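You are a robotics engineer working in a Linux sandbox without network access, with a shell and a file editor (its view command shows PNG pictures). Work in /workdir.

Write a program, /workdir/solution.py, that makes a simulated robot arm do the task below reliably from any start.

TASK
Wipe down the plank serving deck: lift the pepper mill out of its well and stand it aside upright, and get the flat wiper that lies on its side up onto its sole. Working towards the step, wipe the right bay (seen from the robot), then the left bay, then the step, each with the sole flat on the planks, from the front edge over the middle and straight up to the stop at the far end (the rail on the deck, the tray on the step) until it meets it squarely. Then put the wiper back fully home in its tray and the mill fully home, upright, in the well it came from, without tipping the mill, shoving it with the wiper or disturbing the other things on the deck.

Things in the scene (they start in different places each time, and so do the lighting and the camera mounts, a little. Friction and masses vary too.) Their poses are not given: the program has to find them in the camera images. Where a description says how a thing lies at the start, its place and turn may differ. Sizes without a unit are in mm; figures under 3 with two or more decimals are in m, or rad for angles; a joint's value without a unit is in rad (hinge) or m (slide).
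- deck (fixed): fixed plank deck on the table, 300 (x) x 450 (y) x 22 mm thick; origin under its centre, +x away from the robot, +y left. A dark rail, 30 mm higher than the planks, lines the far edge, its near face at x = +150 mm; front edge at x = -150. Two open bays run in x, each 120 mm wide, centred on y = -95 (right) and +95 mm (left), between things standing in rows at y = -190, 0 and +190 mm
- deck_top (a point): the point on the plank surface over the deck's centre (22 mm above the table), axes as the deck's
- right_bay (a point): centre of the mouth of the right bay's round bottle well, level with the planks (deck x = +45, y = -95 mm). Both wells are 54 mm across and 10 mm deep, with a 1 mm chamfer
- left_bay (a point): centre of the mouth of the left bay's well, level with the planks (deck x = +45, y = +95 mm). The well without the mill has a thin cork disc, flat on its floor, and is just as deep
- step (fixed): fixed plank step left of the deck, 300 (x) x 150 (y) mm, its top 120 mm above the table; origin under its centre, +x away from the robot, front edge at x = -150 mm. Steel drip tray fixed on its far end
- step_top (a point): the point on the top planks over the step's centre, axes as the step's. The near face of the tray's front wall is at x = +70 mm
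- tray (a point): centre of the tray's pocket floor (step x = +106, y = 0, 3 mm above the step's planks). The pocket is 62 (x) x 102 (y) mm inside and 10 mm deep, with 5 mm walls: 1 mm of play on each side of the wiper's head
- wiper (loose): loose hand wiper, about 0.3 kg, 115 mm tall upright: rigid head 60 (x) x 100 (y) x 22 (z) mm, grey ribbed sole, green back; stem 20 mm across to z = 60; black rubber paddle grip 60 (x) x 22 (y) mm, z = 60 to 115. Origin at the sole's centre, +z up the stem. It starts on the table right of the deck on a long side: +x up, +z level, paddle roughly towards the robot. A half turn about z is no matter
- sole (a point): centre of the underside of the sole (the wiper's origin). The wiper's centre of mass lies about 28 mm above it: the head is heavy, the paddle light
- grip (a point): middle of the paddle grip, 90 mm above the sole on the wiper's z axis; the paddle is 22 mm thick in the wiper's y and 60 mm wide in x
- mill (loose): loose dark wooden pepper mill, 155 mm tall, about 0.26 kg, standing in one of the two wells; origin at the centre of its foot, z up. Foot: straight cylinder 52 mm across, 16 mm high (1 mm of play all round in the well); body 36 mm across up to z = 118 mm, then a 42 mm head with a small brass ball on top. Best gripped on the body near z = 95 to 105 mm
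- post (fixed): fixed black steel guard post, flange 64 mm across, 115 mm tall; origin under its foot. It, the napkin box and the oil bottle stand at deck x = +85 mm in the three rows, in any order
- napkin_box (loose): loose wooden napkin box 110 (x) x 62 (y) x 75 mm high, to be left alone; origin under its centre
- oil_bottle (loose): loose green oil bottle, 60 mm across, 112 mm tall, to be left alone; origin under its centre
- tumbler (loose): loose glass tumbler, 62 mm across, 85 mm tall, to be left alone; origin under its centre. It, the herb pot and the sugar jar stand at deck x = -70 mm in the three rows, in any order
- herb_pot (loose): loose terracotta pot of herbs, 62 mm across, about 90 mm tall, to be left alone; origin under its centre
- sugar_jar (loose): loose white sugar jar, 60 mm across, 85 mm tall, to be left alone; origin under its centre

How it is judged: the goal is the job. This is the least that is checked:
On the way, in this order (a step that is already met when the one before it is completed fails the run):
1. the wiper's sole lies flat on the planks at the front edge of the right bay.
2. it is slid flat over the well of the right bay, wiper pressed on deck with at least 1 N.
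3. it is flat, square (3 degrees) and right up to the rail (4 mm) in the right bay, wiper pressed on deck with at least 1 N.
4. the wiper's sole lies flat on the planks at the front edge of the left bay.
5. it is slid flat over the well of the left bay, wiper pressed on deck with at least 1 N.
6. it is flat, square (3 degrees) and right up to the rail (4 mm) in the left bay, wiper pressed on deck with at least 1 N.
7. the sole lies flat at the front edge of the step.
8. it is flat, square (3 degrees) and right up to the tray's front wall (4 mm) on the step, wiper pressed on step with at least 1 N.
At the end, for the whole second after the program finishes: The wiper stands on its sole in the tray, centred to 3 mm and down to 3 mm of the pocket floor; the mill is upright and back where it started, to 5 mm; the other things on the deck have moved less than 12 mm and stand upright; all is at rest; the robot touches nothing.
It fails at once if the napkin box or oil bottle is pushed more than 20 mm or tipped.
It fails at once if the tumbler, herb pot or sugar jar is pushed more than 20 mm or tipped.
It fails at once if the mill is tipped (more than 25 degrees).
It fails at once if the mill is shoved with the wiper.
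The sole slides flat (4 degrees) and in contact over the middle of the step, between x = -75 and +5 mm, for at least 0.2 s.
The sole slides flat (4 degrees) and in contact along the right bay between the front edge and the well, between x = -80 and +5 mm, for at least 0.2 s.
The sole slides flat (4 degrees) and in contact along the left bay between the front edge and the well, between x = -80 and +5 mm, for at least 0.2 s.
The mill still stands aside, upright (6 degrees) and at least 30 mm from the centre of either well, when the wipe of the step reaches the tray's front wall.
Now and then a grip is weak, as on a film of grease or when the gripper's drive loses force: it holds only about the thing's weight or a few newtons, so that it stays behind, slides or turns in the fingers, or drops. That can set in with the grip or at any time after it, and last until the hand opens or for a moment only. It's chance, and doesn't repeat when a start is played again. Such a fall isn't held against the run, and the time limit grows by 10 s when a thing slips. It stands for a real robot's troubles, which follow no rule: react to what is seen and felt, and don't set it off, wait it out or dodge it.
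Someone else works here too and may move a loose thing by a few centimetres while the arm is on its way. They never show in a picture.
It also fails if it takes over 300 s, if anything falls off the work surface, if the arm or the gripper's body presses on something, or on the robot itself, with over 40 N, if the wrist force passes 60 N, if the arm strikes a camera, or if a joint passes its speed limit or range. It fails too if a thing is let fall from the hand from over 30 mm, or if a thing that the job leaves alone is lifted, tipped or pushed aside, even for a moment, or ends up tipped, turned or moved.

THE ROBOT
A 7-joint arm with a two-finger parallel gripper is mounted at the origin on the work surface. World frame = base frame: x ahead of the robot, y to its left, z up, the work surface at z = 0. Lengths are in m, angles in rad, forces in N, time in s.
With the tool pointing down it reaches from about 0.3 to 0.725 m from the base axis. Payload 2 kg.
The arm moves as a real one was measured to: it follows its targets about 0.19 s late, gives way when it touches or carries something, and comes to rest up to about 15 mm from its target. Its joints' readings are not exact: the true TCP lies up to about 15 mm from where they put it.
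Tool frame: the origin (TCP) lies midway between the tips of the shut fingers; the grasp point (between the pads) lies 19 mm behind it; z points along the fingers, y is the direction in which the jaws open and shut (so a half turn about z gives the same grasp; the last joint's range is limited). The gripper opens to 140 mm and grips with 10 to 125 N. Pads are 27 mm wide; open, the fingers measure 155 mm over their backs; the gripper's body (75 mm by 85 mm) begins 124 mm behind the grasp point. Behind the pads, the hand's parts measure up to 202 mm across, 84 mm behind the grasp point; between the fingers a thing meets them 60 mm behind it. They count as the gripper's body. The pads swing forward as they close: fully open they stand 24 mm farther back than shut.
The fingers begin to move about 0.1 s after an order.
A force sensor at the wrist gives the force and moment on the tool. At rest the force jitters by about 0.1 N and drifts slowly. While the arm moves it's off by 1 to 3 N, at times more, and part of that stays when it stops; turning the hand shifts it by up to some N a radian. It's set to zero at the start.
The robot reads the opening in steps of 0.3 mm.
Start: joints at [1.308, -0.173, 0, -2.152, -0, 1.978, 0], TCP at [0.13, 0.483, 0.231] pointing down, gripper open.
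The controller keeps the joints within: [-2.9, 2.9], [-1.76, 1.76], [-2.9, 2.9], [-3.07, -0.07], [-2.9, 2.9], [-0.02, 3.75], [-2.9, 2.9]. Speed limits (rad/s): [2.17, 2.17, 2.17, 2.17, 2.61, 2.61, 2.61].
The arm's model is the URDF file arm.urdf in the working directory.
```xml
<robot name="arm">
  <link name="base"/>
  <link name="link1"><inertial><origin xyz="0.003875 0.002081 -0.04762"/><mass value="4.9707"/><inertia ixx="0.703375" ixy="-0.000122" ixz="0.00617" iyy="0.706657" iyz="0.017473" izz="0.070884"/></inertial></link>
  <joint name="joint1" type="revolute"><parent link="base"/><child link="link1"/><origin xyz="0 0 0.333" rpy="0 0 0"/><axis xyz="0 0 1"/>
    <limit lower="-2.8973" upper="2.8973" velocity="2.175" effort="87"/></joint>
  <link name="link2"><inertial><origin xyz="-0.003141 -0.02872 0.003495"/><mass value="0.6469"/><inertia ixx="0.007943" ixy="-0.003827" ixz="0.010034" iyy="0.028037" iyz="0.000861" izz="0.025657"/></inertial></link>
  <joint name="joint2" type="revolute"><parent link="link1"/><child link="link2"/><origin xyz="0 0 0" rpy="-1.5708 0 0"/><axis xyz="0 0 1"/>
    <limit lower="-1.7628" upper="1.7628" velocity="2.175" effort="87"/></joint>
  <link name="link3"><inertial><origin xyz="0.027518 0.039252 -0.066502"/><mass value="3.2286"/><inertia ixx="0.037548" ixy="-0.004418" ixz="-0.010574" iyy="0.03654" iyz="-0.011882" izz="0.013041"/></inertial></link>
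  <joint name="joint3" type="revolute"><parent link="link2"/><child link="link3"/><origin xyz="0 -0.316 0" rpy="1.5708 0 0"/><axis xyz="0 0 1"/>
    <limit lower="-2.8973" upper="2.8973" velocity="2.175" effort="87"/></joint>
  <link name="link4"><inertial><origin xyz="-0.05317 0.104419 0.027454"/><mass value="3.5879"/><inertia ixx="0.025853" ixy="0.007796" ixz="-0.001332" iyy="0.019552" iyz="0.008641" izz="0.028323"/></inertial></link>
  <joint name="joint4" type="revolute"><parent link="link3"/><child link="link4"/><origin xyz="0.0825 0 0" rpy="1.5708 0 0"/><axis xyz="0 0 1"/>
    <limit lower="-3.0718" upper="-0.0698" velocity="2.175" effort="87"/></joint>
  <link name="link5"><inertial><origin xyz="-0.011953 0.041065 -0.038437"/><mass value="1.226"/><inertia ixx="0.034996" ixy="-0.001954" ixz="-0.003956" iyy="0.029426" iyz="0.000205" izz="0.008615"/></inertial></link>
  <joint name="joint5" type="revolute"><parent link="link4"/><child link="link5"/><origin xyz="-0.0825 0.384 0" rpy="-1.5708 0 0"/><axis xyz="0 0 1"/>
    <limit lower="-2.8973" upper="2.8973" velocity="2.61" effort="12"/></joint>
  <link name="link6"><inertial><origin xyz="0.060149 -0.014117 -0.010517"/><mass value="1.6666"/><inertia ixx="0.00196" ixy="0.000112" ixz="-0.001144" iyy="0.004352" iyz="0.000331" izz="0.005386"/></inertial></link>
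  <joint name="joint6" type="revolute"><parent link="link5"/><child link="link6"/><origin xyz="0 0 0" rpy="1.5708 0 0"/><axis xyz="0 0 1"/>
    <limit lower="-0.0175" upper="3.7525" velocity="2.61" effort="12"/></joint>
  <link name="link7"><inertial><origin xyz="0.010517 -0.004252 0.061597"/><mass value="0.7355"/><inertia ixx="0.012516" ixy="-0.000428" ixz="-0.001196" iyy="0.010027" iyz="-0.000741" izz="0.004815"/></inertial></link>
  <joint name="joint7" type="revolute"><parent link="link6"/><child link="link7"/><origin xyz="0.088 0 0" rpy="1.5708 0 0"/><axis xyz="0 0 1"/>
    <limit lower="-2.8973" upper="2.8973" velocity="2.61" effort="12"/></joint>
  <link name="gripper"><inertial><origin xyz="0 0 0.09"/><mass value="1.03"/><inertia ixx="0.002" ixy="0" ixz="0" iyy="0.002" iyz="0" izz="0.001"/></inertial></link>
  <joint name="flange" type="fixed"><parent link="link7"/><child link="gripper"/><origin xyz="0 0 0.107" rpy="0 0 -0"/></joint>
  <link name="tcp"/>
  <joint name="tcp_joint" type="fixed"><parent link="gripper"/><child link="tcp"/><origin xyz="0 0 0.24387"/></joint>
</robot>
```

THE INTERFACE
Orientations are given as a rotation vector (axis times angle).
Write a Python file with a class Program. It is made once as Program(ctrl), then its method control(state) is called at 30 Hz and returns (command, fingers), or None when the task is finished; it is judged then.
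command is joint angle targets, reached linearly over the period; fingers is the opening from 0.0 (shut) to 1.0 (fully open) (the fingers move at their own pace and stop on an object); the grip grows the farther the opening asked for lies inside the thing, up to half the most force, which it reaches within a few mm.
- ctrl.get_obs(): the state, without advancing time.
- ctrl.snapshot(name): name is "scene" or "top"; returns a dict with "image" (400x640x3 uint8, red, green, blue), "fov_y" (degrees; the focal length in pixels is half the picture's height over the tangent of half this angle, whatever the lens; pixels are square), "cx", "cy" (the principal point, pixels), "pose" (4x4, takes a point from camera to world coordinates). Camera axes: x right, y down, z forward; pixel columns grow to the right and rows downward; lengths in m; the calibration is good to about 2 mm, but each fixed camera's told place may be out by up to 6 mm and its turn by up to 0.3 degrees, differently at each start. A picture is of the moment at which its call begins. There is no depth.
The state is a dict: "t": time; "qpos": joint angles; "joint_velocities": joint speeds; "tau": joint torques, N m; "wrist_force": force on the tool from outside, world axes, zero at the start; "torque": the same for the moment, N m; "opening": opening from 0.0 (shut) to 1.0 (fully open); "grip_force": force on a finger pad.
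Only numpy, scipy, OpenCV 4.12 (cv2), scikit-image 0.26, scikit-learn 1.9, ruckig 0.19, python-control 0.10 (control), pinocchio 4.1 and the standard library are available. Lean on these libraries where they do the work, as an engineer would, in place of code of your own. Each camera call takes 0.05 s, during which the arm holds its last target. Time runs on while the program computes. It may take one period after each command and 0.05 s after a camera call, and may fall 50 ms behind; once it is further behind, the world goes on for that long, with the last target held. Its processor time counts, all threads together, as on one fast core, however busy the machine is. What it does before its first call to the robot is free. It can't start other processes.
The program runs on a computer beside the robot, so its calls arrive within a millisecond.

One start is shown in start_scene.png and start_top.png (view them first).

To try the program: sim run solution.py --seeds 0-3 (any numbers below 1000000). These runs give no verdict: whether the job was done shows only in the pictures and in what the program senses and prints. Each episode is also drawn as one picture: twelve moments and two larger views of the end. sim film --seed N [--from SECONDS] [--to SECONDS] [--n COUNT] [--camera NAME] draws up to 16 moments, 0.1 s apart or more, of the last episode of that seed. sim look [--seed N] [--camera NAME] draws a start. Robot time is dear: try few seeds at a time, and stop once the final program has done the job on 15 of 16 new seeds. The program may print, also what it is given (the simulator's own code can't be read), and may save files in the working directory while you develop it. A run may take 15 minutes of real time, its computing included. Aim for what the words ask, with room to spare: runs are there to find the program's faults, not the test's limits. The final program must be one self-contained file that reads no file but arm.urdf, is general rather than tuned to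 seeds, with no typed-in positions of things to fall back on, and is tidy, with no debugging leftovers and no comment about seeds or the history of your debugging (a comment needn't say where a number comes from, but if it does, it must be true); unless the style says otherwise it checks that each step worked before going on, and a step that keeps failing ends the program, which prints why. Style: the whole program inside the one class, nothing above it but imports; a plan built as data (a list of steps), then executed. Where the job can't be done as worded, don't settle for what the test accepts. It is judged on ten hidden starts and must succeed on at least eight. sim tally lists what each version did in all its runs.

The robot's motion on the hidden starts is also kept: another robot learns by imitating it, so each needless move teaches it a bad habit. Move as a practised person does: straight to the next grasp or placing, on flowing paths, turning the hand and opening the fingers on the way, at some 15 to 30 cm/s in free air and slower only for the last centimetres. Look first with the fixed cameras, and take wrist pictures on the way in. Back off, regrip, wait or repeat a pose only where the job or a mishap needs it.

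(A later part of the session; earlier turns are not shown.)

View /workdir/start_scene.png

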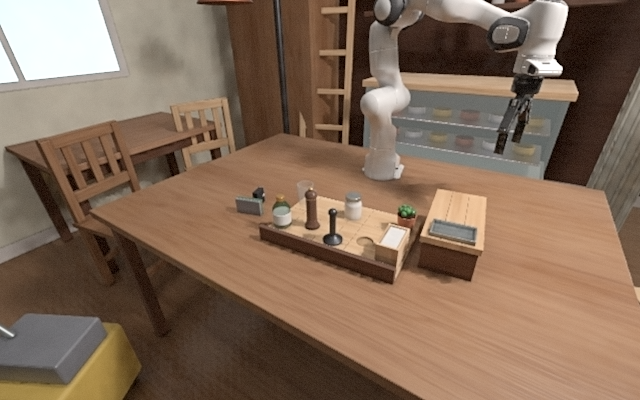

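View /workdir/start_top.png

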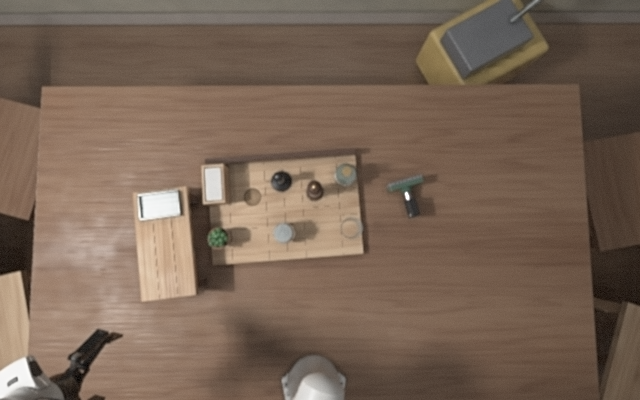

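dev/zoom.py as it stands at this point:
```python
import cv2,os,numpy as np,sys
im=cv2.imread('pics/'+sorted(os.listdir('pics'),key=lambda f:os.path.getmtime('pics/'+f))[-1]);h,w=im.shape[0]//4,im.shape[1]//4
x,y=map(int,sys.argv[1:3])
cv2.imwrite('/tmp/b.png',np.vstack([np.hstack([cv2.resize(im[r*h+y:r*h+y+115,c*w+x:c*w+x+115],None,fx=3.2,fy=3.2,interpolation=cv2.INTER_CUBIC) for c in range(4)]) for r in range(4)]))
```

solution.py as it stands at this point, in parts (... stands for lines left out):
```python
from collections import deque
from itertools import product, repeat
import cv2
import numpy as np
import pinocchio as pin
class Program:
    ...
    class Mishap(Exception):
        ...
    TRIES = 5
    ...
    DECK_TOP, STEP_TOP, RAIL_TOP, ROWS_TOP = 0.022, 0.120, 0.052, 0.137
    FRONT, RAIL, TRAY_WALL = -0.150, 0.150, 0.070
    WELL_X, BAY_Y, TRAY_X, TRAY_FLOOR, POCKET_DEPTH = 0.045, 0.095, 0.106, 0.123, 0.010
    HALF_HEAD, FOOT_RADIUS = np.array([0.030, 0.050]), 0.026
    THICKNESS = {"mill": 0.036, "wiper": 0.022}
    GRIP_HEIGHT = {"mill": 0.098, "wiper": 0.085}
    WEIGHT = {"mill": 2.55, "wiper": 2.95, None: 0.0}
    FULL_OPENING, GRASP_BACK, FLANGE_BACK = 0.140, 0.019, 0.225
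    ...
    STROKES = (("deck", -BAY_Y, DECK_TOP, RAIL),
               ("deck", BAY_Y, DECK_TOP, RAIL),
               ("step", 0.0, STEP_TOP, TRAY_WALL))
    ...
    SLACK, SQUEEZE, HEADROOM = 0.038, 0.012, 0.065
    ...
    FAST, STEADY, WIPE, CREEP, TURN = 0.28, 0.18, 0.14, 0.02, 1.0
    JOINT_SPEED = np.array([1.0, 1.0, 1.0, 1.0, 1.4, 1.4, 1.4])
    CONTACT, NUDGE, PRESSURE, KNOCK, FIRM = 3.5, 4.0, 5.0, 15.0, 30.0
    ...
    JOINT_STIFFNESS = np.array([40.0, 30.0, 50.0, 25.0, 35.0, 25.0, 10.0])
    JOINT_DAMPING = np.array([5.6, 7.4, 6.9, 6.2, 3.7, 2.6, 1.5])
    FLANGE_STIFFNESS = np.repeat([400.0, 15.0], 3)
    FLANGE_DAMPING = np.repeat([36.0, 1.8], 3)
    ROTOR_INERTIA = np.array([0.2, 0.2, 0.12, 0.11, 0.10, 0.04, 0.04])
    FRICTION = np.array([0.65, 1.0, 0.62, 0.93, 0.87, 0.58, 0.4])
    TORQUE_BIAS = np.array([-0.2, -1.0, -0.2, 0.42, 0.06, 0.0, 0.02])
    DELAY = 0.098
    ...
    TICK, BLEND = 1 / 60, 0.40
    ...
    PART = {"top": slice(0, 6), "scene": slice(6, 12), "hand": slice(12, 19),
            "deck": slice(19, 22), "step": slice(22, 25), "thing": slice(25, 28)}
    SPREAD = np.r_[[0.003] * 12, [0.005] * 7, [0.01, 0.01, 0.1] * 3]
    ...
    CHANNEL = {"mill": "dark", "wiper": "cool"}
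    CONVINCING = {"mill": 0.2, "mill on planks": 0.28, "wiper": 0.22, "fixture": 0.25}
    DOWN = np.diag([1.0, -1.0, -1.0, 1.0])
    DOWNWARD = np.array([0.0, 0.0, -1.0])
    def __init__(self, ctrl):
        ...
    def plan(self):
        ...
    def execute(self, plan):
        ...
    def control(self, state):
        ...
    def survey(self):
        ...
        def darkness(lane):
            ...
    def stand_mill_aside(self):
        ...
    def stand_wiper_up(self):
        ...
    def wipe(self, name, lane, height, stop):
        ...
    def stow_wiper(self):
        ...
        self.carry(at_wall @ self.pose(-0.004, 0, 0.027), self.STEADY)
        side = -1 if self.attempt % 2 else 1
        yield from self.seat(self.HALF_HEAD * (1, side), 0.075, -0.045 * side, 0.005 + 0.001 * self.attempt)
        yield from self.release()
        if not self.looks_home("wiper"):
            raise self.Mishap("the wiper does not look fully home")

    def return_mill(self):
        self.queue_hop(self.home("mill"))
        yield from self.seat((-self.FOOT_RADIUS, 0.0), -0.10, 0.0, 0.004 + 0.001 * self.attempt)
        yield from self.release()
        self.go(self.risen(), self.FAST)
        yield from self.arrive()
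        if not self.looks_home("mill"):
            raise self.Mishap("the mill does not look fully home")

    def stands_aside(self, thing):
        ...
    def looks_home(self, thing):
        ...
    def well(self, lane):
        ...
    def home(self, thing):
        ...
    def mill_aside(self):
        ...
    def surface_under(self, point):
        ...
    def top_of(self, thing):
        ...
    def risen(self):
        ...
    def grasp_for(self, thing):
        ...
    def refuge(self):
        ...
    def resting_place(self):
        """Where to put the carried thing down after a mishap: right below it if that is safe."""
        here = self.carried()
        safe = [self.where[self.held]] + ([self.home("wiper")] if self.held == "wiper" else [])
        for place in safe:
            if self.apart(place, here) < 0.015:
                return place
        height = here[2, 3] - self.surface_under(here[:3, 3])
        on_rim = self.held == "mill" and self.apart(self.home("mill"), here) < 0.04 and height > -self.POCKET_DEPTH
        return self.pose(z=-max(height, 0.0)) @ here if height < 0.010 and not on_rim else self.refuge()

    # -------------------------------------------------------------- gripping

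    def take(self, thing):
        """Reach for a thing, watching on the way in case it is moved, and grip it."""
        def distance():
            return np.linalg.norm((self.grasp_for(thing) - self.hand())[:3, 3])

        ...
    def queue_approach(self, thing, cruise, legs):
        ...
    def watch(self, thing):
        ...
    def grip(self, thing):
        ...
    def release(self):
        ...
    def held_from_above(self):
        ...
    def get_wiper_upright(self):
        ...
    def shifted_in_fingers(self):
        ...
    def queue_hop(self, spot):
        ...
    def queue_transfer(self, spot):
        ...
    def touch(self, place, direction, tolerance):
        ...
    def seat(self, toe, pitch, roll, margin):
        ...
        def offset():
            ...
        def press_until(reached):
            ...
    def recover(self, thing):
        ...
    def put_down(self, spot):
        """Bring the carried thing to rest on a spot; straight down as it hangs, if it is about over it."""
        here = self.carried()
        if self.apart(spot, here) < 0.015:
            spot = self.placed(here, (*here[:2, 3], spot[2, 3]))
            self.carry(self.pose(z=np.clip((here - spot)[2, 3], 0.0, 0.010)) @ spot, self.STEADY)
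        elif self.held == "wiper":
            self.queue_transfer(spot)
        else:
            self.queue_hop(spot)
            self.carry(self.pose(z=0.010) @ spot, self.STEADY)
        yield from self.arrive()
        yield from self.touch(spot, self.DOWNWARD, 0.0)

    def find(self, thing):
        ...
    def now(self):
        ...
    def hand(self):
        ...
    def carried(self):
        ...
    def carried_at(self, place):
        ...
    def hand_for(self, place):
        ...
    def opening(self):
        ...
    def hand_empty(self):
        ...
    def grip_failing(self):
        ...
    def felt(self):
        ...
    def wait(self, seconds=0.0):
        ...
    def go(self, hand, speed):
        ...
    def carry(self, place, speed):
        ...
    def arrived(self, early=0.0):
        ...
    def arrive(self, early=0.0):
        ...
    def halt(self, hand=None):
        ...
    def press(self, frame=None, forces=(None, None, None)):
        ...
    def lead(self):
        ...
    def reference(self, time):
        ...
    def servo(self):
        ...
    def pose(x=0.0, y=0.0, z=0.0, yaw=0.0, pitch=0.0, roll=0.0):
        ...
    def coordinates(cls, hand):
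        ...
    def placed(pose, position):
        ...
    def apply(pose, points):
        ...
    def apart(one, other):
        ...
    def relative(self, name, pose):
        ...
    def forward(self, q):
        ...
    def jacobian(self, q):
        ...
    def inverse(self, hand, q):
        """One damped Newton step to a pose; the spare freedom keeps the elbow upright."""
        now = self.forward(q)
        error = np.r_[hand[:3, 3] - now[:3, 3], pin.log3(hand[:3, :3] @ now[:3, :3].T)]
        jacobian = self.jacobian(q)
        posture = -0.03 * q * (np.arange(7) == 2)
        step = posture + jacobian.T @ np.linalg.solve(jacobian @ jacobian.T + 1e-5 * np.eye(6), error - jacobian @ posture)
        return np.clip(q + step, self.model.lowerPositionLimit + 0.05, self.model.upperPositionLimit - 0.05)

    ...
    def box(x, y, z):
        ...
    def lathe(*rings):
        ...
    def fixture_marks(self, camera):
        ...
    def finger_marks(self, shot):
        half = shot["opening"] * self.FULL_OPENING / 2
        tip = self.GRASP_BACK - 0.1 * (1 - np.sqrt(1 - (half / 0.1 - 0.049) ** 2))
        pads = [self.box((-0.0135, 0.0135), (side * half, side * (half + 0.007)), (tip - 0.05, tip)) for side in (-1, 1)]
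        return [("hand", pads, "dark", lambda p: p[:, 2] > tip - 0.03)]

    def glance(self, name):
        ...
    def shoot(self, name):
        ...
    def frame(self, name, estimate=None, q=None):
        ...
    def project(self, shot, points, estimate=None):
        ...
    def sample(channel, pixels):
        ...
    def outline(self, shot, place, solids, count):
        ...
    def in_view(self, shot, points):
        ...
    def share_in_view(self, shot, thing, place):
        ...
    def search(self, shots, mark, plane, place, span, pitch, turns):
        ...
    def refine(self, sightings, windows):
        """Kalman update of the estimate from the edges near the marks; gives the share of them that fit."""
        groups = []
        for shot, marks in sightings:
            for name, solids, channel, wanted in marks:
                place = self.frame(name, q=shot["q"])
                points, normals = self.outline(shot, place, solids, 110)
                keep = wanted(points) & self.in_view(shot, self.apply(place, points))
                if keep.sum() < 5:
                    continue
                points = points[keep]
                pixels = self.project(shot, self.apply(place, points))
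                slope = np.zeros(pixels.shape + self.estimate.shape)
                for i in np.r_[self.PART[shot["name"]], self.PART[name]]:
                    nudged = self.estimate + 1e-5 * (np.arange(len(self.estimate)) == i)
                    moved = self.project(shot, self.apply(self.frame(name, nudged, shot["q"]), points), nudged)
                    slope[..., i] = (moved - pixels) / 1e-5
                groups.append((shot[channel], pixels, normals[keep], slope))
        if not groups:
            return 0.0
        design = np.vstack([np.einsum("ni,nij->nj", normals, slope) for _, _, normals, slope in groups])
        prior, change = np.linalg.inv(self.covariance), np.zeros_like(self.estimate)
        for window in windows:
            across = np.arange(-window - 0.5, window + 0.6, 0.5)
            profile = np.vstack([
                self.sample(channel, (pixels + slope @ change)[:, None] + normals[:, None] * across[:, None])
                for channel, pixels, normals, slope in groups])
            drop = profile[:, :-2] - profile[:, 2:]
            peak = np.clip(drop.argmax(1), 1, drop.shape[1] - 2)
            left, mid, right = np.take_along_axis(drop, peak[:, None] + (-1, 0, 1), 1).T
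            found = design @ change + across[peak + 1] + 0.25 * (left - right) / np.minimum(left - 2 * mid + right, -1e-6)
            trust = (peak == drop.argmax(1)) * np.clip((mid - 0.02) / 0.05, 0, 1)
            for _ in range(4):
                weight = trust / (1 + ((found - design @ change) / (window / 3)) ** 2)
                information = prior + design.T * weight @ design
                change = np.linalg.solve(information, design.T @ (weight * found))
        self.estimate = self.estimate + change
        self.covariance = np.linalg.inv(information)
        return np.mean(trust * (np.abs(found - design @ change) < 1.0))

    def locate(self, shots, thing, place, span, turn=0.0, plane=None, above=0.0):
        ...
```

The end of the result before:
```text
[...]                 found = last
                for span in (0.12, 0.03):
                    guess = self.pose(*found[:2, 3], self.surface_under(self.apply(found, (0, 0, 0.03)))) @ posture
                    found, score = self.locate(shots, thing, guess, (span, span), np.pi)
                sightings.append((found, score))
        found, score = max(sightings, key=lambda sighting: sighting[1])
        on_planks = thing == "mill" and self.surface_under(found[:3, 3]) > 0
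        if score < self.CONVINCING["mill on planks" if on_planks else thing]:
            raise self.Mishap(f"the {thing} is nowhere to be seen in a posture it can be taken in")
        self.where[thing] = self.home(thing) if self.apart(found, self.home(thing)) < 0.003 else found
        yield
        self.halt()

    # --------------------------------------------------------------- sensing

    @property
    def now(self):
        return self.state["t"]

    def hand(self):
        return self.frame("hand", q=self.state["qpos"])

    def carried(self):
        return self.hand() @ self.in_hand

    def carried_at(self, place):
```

```bash
cd /workdir && python - <<'E'
s=open('solution.py').read()
def rep(a,b):
    global s
    assert s.count(a)==1,(s.count(a),a)
    s=s.replace(a,b)
rep(s[s.index('        here = self.carried()\n        safe = '):s.index('    # -------------------------------------------------------------- gripping')],'''        here, taken_from, home = self.carried(), self.where[self.held], self.home(self.held)
        if self.apart(taken_from, here) < 0.015:
            return taken_from
        if self.held == "wiper" and self.apart(home, here) < 0.015:
            return home
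        height = here[2, 3] - self.surface_under(here[:3, 3])
        mill_over_rim = self.held == "mill" and self.apart(home, here) < 0.04 and here[2, 3] > home[2, 3]
        if height < 0.010 and not mill_over_rim:
            return self.pose(z=-max(height, 0.0)) @ here
        return self.refuge()

''')
rep('''        step = posture + jacobian.T @ np.linalg.solve(jacobian @ jacobian.T + 1e-5 * np.eye(6), error - jacobian @ posture)
''','''        damped = jacobian @ jacobian.T + 1e-5 * np.eye(6)
        step = posture + jacobian.T @ np.linalg.solve(damped, error - jacobian @ posture)
''')
rep('''        pads = [self.box((-0.0135, 0.0135), (side * half, side * (half + 0.007)), (tip - 0.05, tip)) for side in (-1, 1)]
''','''        pads = [self.box((-0.0135, 0.0135), (side * half, side * (half + 0.007)), (tip - 0.05, tip))
                for side in (-1, 1)]
''')
rep('''            found = design @ change + across[peak + 1] + 0.25 * (left - right) / np.minimum(left - 2 * mid + right, -1e-6)
''','''            subpixel = 0.25 * (left - right) / np.minimum(left - 2 * mid + right, -1e-6)
            found = design @ change + across[peak + 1] + subpixel
''')
rep('''    def return_mill(self):
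''','''    def return_mill(self):
        """Lift the mill back over the rail and seat it in the well it came from."""
''')
open('solution.py','w').write(s)
E
awk 'length>120{print FNR": "length}' solution.py; sim run solution.py --seeds 100-103; sim tally | tail -2
```

```text
seed 100: ran (41.47 s, 0.27 s of it while the program computed)
  peaks (forces smoothed over 0.04 s; joint_speed as a share of its limit): {'wrist_N': 8.26, 'joint_speed': 0.54}
  printed:
    Done after 40.2 s.
seed 101: ran (42.22 s, 0.27 s of it while the program computed)
  peaks (forces smoothed over 0.04 s; joint_speed as a share of its limit): {'wrist_N': 8.88, 'joint_speed': 0.54}
  printed:
    Done after 40.9 s.
seed 102: ran (42.59 s, 0.28 s of it while the program computed)
  peaks (forces smoothed over 0.04 s; joint_speed as a share of its limit): {'wrist_N': 9.01, 'joint_speed': 0.55}
  printed:
    Done after 41.3 s.
seed 103: ran (42.43 s, 0.28 s of it while the program computed)
  peaks (forces smoothed over 0.04 s; joint_speed as a share of its limit): {'wrist_N': 8.98, 'joint_speed': 0.54}
  printed:
    Done after 41.1 s.
seed 100 drawn, picture: /workdir/pics/film_58_100.png
seed 101 drawn, picture: /workdir/pics/film_58_101.png
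seed 102 drawn, picture: /workdir/pics/film_58_102.png
seed 103 drawn, picture: /workdir/pics/film_58_103.png
4 run
version 14, dev/devrun.py: 1 runs, on seeds 21; peak wrist force 25 N, highest fall 0 mm, largest shift of a thing to be left alone 174 mm
version 15, solution.py as it stands: 4 runs, on seeds 100-103; peak wrist force 9 N, highest fall 0 mm, largest shift of a thing to be left alone 1 mm
```

```bash
cd /workdir && cat > dev/ends.py <<'E'
import cv2,glob,sys,os,numpy as np
rows=[]
for s in sys.argv[1:]:
    im=cv2.imread(max(glob.glob(f'pics/film_*_{s}.png'),key=os.path.getmtime))
    a=im[675+130:675+370,60:440];b=im[675+160:675+350,790:1110]
    g=lambda x:np.clip(x*115./x.mean(),0,255).astype('uint8')
    r=np.hstack([cv2.resize(g(a),(712,450),interpolation=cv2.INTER_CUBIC),cv2.resize(g(b),(758,450),interpolation=cv2.INTER_CUBIC)]);cv2.putText(r,s,(5,30),0,1,(0,255,255),2);rows.append(r)
cv2.imwrite('/tmp/b.png',np.vstack(rows))
E
python dev/ends.py 100 101 102 103
```

View /tmp/b.png

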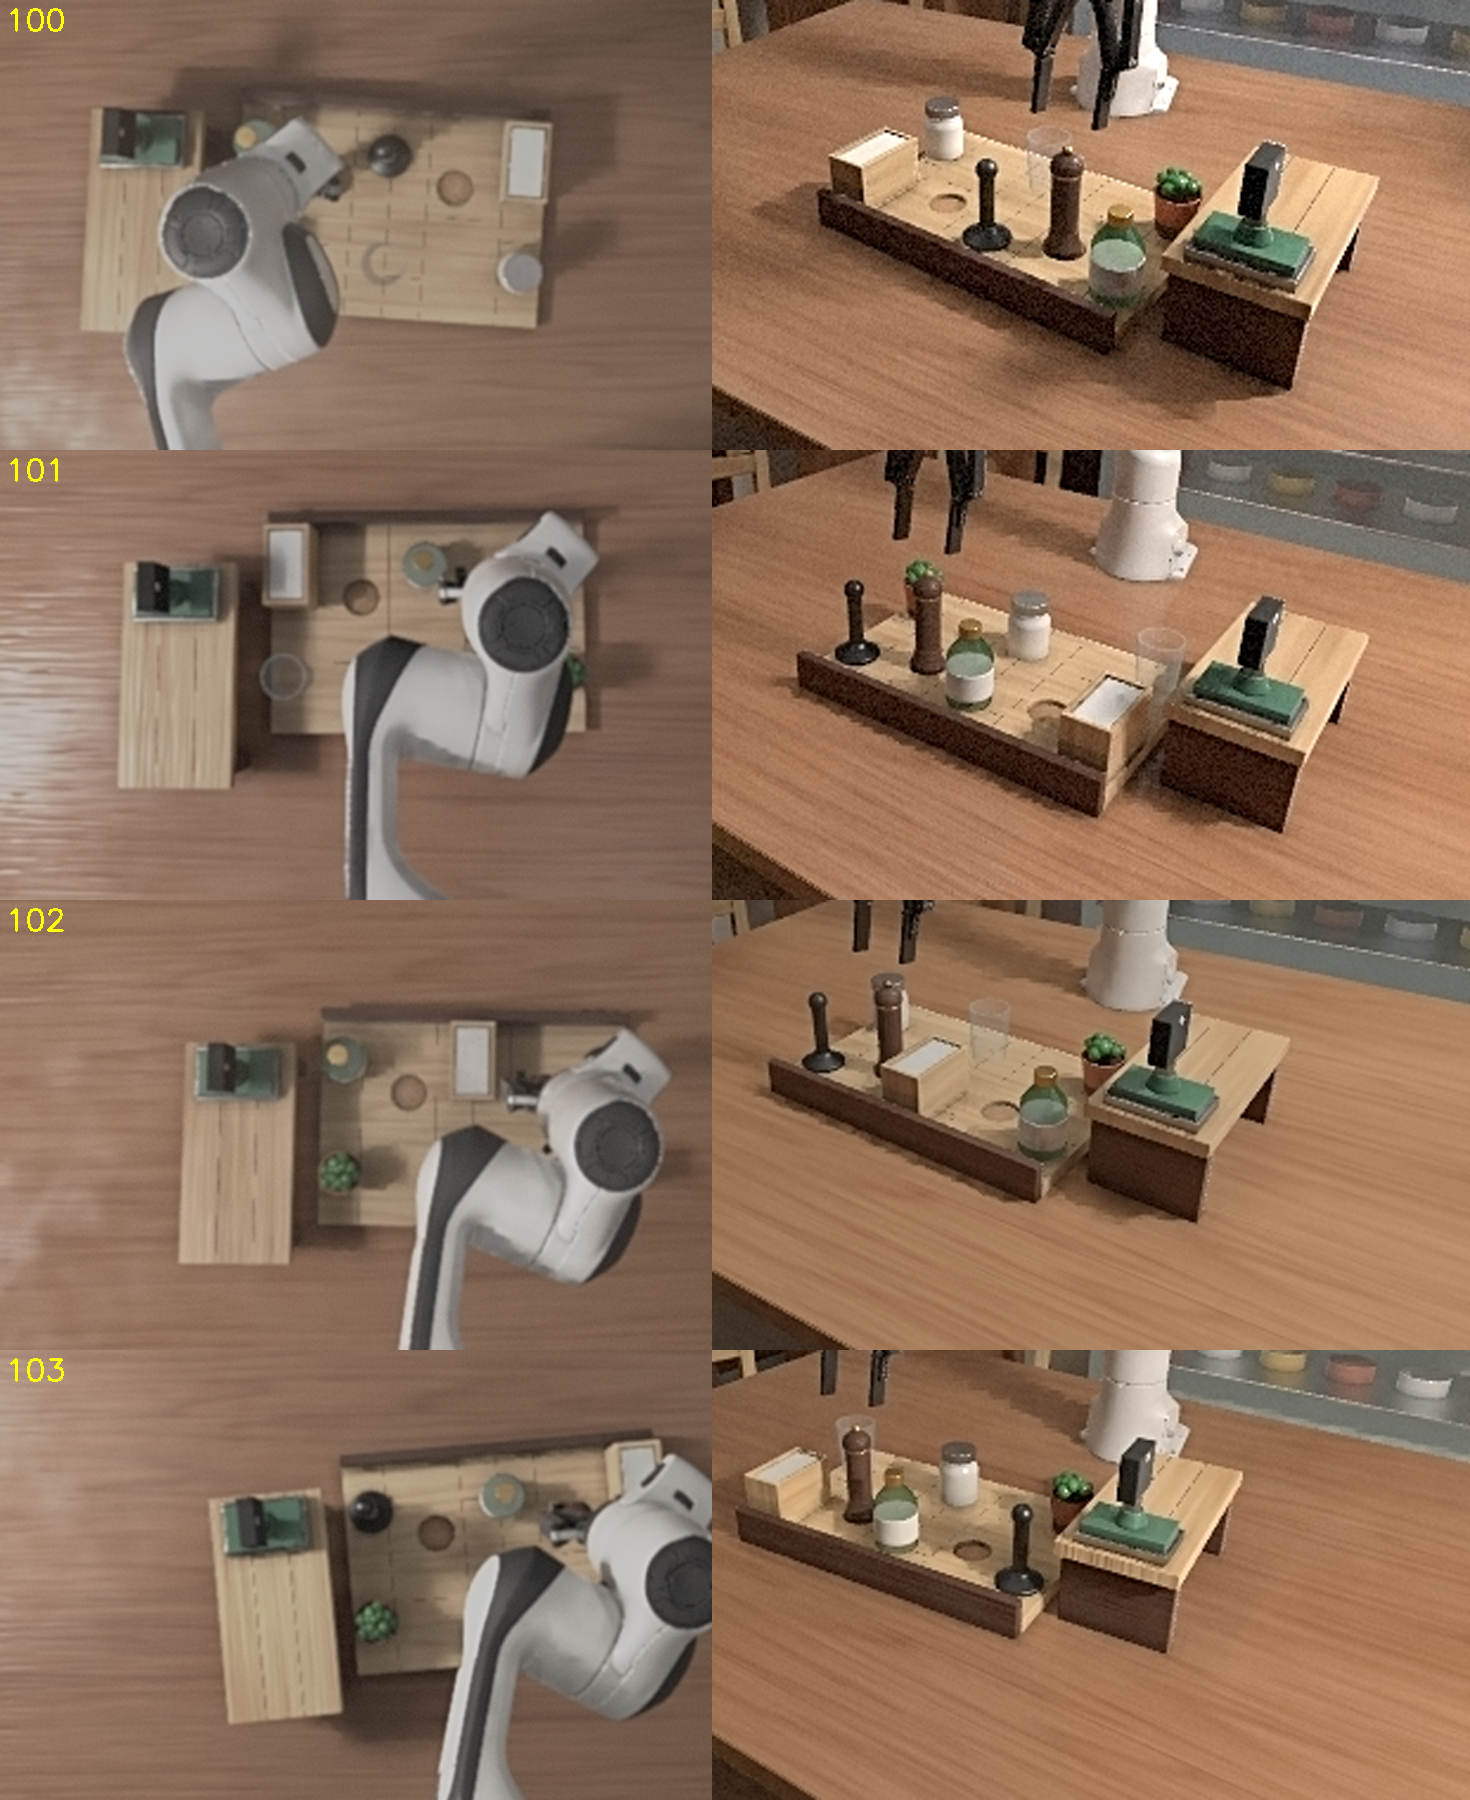

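```bash
cd /workdir && sim run solution.py --seeds 104-109; sim tally | tail -1
```

```bash
cd /workdir && cat > dev/t17.py <<'E'
import sys,pickle,numpy as np,pinocchio as pin
sys.path.insert(0,'/workdir');from solution import Program
g=Program(None)
u=np.linspace(-1,1,21);ring=np.vstack([np.c_[0.03*u,s*0.05+0*u,0*u] for s in(-1,1)]+[np.c_[s*0.03+0*u,0.05*u,0*u] for s in(-1,1)])
for n in sys.argv[1:]:
    d=pickle.load(open(f'dev/logs/{n}.pkl','rb'));g.anchor,g.estimate=d['anchor'],d['est']
    fz=[];tilt=[];yaw=[];lat=[];clr=[];stp=[]
    for r in d['rec']:
        if r['held']!='wiper':continue
        c=g.relative('deck',r['car']);P=g.apply(c,ring)
        for y in(-.19,0,.19):
            dd=np.hypot(P[:,0]+0.07,P[:,1]-y)-0.031;dz=P[:,2]-0.114
            clr.append((np.hypot(np.maximum(dd,0),np.maximum(dz,0)).min(),round(r['st']['t'],1)))
            dd=np.hypot(np.maximum(abs(P[:,0]-0.085)-0.055,0),np.maximum(abs(P[:,1]-y)-0.032,0));dz=P[:,2]-0.137
            clr.append((np.hypot(dd,np.maximum(dz,0)).min(),round(r['st']['t'],1)))
        on='step' if c[2,3]>0.1 else 'deck';c=g.relative(on,r['car'])
        if r['soft'] and -0.10<c[0,3]<(0.045 if on=='step' else 0.13):
            fz.append(r['felt'][2]);tilt.append(np.degrees(np.arccos(min(1,c[2,2]))));yaw.append(abs(np.degrees(np.arcsin(c[1,0]))));lat.append(abs(abs(c[1,3])-(0.095 if on=='deck' else 0)))
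    print(n,'press N %.1f..%.1f'%(min(fz),max(fz)),'tilt %.2f yaw %.2f deg'%(max(tilt),max(yaw)),'lateral %.1f mm'%(max(lat)*1e3),'clearance %.1f mm at %s'%(min(clr)[0]*1e3,min(clr)[1]))
E
OMP_NUM_THREADS=1 python dev/t17.py r455_82 r464_126 r476_-37 r482_81 r444_-12 r517_87 r440_-30 r551_20 r512_52
```

```text
seed 104: ran (51.57 s, 0.7 s of it while the program computed)
  peaks (forces smoothed over 0.04 s; joint_speed as a share of its limit): {'wrist_N': 8.67, 'joint_speed': 0.55}
  printed:
    17.0 s, trying to wipe the right bay: the grip on the wiper is failing.
    Done after 50.3 s.
seed 105: ran (42.1 s, 0.28 s of it while the program computed)
  peaks (forces smoothed over 0.04 s; joint_speed as a share of its limit): {'wrist_N': 9.08, 'joint_speed': 0.54}
  printed:
    Done after 40.8 s.
seed 106: ran (42.14 s, 0.28 s of it while the program computed)
  peaks (forces smoothed over 0.04 s; joint_speed as a share of its limit): {'wrist_N': 8.48, 'joint_speed': 0.54}
  printed:
    Done after 40.8 s.
seed 107: ran (42.75 s, 0.27 s of it while the program computed)
  peaks (forces smoothed over 0.04 s; joint_speed as a share of its limit): {'wrist_N': 9.96, 'joint_speed': 0.54}
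  printed:
    Done after 41.5 s.
seed 108: ran (42.44 s, 0.28 s of it while the program computed)
  peaks (forces smoothed over 0.04 s; joint_speed as a share of its limit): {'wrist_N': 8.67, 'joint_speed': 0.6}
  printed:
    Done after 41.1 s.
seed 109: ran (41.87 s, 0.27 s of it while the program computed)
  peaks (forces smoothed over 0.04 s; joint_speed as a share of its limit): {'wrist_N': 8.92, 'joint_speed': 0.54}
  printed:
    Done after 40.6 s.
seed 104 drawn, picture: /workdir/pics/film_64_104.png
seed 105 drawn, picture: /workdir/pics/film_64_105.png
seed 106 drawn, picture: /workdir/pics/film_64_106.png
seed 107 drawn, picture: /workdir/pics/film_64_107.png
seed 108 drawn, picture: /workdir/pics/film_64_108.png
seed 109 drawn, picture: /workdir/pics/film_64_109.png
6 run
version 15, solution.py as it stands: 10 runs, on seeds 100-109; peak wrist force 10 N, highest fall 0 mm, largest shift of a thing to be left alone 1 mm
```

```text
r455_82 press N 3.2..7.2 tilt 0.59 yaw 0.17 deg lateral 2.9 mm clearance 11.3 mm at 25.4
r464_126 press N 3.8..6.8 tilt 0.59 yaw 0.20 deg lateral 3.1 mm clearance 11.4 mm at 25.9
r476_-37 press N 2.8..8.5 tilt 0.59 yaw 0.14 deg lateral 2.2 mm clearance 10.8 mm at 19.9
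r482_81 press N 2.8..6.8 tilt 0.58 yaw 0.17 deg lateral 3.6 mm clearance 11.5 mm at 24.9
r444_-12 press N 0.3..14.9 tilt 0.59 yaw 0.22 deg lateral 2.9 mm clearance 11.4 mm at 29.5
r517_87 press N 3.4..7.9 tilt 0.60 yaw 0.23 deg lateral 3.2 mm clearance 11.4 mm at 31.6
r440_-30 press N 4.0..7.4 tilt 0.57 yaw 0.22 deg lateral 3.1 mm clearance 10.4 mm at 31.4
r551_20 press N 4.0..7.4 tilt 0.67 yaw 0.21 deg lateral 2.6 mm clearance 10.4 mm at 31.5
r512_52 press N 3.4..6.8 tilt 0.63 yaw 0.14 deg lateral 5.5 mm clearance 10.9 mm at 48.7
```

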